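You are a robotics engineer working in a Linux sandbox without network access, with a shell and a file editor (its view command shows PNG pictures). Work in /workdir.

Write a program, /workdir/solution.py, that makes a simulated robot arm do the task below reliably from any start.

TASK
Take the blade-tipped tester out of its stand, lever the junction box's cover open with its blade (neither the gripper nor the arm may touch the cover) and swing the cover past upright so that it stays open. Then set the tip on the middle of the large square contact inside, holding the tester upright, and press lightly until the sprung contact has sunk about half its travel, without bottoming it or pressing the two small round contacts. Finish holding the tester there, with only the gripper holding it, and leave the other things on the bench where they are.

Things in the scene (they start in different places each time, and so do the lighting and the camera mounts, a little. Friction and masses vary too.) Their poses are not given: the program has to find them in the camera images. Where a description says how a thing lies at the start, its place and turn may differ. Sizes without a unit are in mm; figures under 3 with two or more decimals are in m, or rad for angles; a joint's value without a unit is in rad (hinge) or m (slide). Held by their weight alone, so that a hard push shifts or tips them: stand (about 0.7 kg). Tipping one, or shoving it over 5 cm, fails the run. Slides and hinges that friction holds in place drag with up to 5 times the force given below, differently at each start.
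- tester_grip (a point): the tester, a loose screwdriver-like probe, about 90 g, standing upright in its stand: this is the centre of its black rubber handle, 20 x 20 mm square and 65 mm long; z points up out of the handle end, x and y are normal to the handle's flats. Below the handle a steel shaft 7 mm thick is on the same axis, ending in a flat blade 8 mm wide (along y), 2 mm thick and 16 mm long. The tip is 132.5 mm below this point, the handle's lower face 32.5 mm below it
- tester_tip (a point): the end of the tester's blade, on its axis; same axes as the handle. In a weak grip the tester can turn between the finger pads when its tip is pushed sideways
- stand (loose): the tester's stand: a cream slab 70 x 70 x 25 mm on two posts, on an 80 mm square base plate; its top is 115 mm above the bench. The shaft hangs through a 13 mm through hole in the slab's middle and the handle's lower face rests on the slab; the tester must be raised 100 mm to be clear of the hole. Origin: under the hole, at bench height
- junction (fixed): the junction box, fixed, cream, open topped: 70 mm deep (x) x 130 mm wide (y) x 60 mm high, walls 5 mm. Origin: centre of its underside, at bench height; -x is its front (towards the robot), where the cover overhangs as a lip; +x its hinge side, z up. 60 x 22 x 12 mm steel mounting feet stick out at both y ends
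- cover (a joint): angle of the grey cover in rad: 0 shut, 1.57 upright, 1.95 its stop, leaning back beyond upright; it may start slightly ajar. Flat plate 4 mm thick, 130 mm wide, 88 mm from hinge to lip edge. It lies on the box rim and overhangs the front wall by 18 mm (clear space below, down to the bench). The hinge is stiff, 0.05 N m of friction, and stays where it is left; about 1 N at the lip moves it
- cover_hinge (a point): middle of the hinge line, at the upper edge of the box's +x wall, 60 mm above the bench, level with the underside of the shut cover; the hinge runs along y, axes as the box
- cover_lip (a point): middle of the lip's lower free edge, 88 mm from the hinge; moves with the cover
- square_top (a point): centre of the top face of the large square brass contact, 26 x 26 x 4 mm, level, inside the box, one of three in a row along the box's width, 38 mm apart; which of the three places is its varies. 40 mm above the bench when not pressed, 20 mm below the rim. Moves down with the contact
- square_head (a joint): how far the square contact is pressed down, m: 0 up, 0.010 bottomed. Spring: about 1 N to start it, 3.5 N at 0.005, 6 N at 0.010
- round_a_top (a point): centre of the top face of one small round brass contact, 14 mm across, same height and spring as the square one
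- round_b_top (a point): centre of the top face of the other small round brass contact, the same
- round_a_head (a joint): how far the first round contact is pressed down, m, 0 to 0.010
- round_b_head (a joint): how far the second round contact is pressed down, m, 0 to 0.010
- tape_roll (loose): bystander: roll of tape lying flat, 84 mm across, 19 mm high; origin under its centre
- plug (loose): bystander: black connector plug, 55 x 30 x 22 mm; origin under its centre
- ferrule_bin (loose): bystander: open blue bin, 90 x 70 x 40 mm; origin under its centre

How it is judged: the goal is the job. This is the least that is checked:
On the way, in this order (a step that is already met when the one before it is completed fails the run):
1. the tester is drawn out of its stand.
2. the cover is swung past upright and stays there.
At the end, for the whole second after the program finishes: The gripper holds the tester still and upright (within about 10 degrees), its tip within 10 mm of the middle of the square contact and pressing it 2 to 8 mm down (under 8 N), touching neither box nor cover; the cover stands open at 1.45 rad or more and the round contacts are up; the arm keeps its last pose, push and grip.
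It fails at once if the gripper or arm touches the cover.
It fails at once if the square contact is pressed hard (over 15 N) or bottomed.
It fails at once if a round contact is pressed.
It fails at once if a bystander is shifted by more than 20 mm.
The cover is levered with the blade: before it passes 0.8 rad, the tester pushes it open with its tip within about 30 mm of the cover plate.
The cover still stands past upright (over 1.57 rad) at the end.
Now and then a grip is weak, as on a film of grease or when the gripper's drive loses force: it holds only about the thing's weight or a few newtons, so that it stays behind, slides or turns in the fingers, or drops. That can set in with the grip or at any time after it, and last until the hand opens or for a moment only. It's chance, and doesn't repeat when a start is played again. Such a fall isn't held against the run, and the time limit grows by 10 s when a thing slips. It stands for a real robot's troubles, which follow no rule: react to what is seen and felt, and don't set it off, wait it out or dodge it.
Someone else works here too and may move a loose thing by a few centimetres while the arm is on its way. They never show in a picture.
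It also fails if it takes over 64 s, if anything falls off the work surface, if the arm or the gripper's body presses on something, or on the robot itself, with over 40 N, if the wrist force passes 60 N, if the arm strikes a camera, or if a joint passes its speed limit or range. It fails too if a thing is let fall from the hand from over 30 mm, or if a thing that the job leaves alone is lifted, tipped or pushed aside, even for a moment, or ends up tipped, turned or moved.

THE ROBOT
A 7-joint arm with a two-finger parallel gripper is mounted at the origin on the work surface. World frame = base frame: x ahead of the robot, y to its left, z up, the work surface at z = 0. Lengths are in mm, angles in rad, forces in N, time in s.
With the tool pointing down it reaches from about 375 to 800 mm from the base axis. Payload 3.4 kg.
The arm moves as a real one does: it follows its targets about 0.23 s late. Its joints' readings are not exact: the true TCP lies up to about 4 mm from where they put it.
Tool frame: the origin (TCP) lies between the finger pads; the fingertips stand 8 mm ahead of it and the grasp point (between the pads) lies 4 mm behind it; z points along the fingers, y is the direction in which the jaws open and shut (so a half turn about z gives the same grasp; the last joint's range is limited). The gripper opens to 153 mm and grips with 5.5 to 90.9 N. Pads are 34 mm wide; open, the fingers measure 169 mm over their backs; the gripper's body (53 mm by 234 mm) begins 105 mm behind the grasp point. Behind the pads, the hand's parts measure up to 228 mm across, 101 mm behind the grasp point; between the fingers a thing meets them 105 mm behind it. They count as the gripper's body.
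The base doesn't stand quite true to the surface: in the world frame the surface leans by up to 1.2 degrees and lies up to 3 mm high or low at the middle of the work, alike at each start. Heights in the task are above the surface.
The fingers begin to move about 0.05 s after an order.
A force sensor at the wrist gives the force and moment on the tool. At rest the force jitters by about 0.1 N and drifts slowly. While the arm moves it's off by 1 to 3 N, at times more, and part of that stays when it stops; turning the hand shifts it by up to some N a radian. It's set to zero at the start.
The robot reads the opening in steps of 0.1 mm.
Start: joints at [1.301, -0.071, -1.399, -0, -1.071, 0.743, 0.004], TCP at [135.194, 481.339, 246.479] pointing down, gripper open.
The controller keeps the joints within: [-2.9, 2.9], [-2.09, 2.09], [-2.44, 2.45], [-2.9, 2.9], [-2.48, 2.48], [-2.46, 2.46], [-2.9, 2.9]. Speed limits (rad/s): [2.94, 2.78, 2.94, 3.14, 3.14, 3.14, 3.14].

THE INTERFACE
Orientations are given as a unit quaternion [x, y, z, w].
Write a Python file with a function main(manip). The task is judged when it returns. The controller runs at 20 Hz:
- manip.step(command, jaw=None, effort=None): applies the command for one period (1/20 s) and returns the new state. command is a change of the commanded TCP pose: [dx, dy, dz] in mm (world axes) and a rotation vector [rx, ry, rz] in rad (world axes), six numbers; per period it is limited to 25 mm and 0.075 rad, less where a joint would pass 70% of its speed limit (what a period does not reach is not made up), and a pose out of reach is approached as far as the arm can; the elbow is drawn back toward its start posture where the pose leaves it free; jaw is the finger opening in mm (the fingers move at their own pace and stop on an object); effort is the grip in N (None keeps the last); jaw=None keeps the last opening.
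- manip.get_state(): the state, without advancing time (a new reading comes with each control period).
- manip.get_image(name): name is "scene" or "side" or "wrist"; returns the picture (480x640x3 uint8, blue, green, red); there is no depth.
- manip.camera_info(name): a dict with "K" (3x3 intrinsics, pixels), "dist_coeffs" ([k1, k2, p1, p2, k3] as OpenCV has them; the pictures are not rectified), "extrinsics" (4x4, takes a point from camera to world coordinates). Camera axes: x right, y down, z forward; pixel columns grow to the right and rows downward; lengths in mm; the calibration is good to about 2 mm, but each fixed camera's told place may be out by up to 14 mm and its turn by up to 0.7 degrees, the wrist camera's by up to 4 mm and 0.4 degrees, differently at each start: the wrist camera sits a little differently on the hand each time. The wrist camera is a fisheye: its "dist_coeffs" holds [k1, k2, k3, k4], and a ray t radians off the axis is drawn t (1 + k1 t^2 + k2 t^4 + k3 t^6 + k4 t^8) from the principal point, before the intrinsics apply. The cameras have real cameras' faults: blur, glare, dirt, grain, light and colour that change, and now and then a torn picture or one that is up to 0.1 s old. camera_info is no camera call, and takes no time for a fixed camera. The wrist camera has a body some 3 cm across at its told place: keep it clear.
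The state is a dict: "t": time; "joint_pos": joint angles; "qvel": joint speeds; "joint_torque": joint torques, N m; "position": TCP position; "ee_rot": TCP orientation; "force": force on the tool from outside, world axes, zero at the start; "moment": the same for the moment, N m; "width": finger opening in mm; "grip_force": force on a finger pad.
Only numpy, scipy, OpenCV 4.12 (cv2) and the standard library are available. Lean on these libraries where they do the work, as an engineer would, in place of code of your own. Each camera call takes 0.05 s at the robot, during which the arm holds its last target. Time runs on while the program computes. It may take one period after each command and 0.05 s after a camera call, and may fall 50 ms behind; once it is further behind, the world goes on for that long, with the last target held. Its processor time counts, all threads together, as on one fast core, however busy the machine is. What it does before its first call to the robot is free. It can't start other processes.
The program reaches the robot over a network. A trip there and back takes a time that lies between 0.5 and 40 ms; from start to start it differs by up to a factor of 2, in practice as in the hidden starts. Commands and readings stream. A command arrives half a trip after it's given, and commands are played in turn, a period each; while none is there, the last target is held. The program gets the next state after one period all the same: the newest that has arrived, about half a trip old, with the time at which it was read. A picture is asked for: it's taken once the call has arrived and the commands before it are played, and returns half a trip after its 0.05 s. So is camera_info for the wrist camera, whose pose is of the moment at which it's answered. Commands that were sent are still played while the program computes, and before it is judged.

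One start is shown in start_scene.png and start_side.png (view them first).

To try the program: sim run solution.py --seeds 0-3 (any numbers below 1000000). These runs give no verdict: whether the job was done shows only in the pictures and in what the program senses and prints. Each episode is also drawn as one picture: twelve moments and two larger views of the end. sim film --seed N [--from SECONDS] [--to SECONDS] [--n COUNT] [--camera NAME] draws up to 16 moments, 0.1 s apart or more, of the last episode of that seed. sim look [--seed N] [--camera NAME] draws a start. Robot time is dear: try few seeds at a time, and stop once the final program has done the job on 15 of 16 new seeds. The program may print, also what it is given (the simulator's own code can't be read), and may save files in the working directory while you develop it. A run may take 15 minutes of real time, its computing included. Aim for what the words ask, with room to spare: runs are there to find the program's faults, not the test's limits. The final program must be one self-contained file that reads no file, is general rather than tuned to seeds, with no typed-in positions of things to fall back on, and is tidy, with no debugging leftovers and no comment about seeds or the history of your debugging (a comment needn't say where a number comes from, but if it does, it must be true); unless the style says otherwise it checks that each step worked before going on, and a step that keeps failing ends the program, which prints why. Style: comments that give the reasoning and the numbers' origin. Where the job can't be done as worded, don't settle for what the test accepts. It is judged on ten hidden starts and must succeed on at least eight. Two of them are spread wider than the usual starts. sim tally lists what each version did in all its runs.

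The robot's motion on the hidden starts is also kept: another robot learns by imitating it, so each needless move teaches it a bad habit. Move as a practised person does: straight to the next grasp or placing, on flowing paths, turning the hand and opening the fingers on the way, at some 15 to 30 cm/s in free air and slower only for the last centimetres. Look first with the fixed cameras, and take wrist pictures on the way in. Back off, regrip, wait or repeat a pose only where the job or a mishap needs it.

View /workdir/start_scene.png

View /workdir/start_side.png

```bash
cd /workdir; ls -la; sim --help; sim run --help; sim film --help; sim look --help; nproc; python3 -c "import cv2,scipy,numpy;print(cv2.__version__,scipy.__version__,numpy.__version__)"
```

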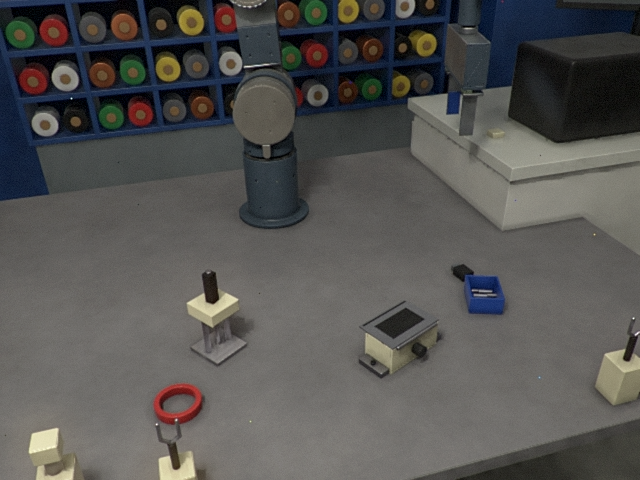

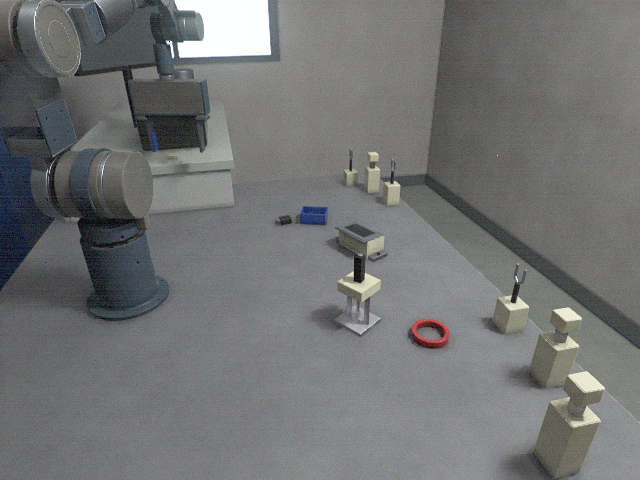

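```text
total 1020
drwxr-xr-x  3 agent agent   4096 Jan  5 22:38 .
drwxr-xr-x 23 root  root    4096 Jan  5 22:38 ..
drwxr-xr-x  2 agent agent   4096 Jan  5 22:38 pics
-rw-r--r--  1 agent agent 460914 Jan  1  1970 start_scene.png
-rw-r--r--  1 agent agent 567763 Jan  1  1970 start_side.png
usage: sim [-h] {run,look,film,tally} ...

positional arguments:
  {run,look,film,tally}

options:
  -h, --help            show this help message and exit
usage: sim run [-h] [--seeds SEEDS] [--film] program

positional arguments:
  program

options:
  -h, --help     show this help message and exit
  --seeds SEEDS
  --film
usage: sim film [-h] [--seed SEED] [--from START] [--to STOP] [--n N]
                [--camera CAMERA]

options:
  -h, --help       show this help message and exit
  --seed SEED
  --from START
  --to STOP
  --n N
  --camera CAMERA
usage: sim look [-h] [--seed SEED] [--camera CAMERA]

options:
  -h, --help       show this help message and exit
  --seed SEED
  --camera CAMERA
4
4.12.0 1.16.1 2.3.5
```

```bash
cd /workdir; ls pics; mkdir -p d; cat > p0.py <<'E'
import numpy as np, cv2, pickle, os, time
def main(m):
    np.set_printoptions(precision=3,suppress=True)
    s=m.get_state(); print(s)
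    out={}
    for n in ['scene','side','wrist']:
        ci=m.camera_info(n); print(n,ci)
        out[n]=(ci,[m.get_image(n) for _ in range(3)])
    out['s']=s
    k=len(os.listdir('d'))
    pickle.dump(out,open('d/start_%d_%d.pk'%(time.time()*1000,os.getpid()),'wb'))
    print(m.get_state()['t'])
E
time sim run p0.py --seeds 0-1; ls d pics
```

```text
seed 0: ran (2.1 s)
  peaks (forces smoothed over 0.04 s; joint_speed as a share of its limit): {'wrist_N': 0.03, 'joint_speed': 0.0}
  printed:
    {'t': 0.0, 'joint_pos': array([ 1.301, -0.07 , -1.399,  0.   , -1.071,  0.743,  0.004]), 'qvel': array([-0.004, -0.002, -0.003, -0.   ,  0.002,  0.006,  0.001]), 'joint_torque': array([  0.279, -38.514,  43.306,  -1.728,   3.152,   0.071,   0.011]), 'position': array([135.14 , 481.271, 246.292]), 'ee_rot': array([-0.604,  0.797, -0.   , -0.   ]), 'force': array([0., 0., 0.]), 'moment': array([-0.004, -0.003, -0.006]), 'grip_force': 0.0, 'width': 152.915}
    scene {'K': array([[591.867,   0.   , 314.033],
           [  0.   , 591.867, 263.1  ],
           [  0.   ,   0.   ,   1.   ]]), 'dist_coeffs': array([0.011, 0.   , 0.   , 0.   , 0.   ]), 'extrinsics': array([[   0.296,    0.54 ,   -0.788, 1459.457],
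           [   0.955,   -0.142,    0.261, -321.461],
           [   0.029,   -0.829,   -0.558,  803.688],
           [   0.   ,    0.   ,    0.   ,    1.   ]])}
    side {'K': array([[427.825,   0.   , 318.41 ],
           [  0.   , 427.825, 239.84 ],
           [  0.   ,   0.   ,   1.   ]]), 'dist_coeffs': array([0., 0., 0., 0., 0.]), 'extrinsics': array([[    0.982,    -0.076,     0.174,   299.952],
           [   -0.19 ,    -0.428,     0.884, -1020.815],
           [    0.007,    -0.9  ,    -0.435,   600.309],
           [    0.   ,     0.   ,     0.   ,     1.   ]])}
    wrist {'K': array([[419.3,   0. , 319.5],
           [  0. , 419. , 239.5],
           [  0. ,   0. ,   1. ]]), 'dist_coeffs': array([-0.012,  0.   ,  0.   ,  0.   ]), 'extrinsics': array([[  0.963,  -0.263,  -0.062, 147.518],
           [ -0.27 ,  -0.937,  -0.222, 556.435],
           [  0.001,   0.23 ,  -0.973, 446.38 ],
           [  0.   ,   0.   ,   0.   ,   1.   ]])}
    0.7833
seed 1: ran (2.15 s)
  peaks (forces smoothed over 0.04 s; joint_speed as a share of its limit): {'wrist_N': 0.03, 'joint_speed': 0.0}
  printed:
    {'t': 0.0, 'joint_pos': array([ 1.301, -0.07 , -1.399,  0.   , -1.071,  0.743,  0.004]), 'qvel': array([-0.003, -0.   ,  0.004,  0.003,  0.002,  0.003,  0.002]), 'joint_torque': array([  0.28 , -38.503,  43.312,  -1.715,   3.162,   0.075,   0.01 ]), 'position': array([135.14 , 481.268, 246.29 ]), 'ee_rot': array([-0.604,  0.797, -0.   , -0.   ]), 'force': array([0., 0., 0.]), 'moment': array([ 0.006, -0.013,  0.004]), 'grip_force': 0.0, 'width': 152.915}
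    scene {'K': array([[591.867,   0.   , 314.033],
           [  0.   , 591.867, 263.1  ],
           [  0.   ,   0.   ,   1.   ]]), 'dist_coeffs': array([0.011, 0.   , 0.   , 0.   , 0.   ]), 'extrinsics': array([[   0.315,    0.521,   -0.793, 1466.482],
           [   0.949,   -0.146,    0.281, -341.961],
           [   0.031,   -0.841,   -0.54 ,  758.875],
           [   0.   ,    0.   ,    0.   ,    1.   ]])}
    side {'K': array([[427.825,   0.   , 318.41 ],
           [  0.   , 427.825, 239.84 ],
           [  0.   ,   0.   ,   1.   ]]), 'dist_coeffs': array([0., 0., 0., 0., 0.]), 'extrinsics': array([[    0.978,    -0.114,     0.175,   299.249],
           [   -0.207,    -0.438,     0.875, -1007.289],
           [   -0.023,    -0.892,    -0.451,   617.014],
           [    0.   ,     0.   ,     0.   ,     1.   ]])}
    wrist {'K': array([[419.3,   0. , 319.5],
           [  0. , 419. , 239.5],
           [  0. ,   0. ,   1. ]]), 'dist_coeffs': array([-0.012,  0.   ,  0.   ,  0.   ]), 'extrinsics': array([[  0.963,  -0.263,  -0.062, 147.521],
           [ -0.27 ,  -0.937,  -0.222, 556.434],
           [  0.001,   0.23 ,  -0.973, 446.381],
           [  0.   ,   0.   ,   0.   ,   1.   ]])}
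    0.8333
2 run
d:
start_1799213624679_867.pk
start_1799213625050_868.pk

pics:

real	0m6.270s
user	0m0.022s
sys	0m0.011s
```

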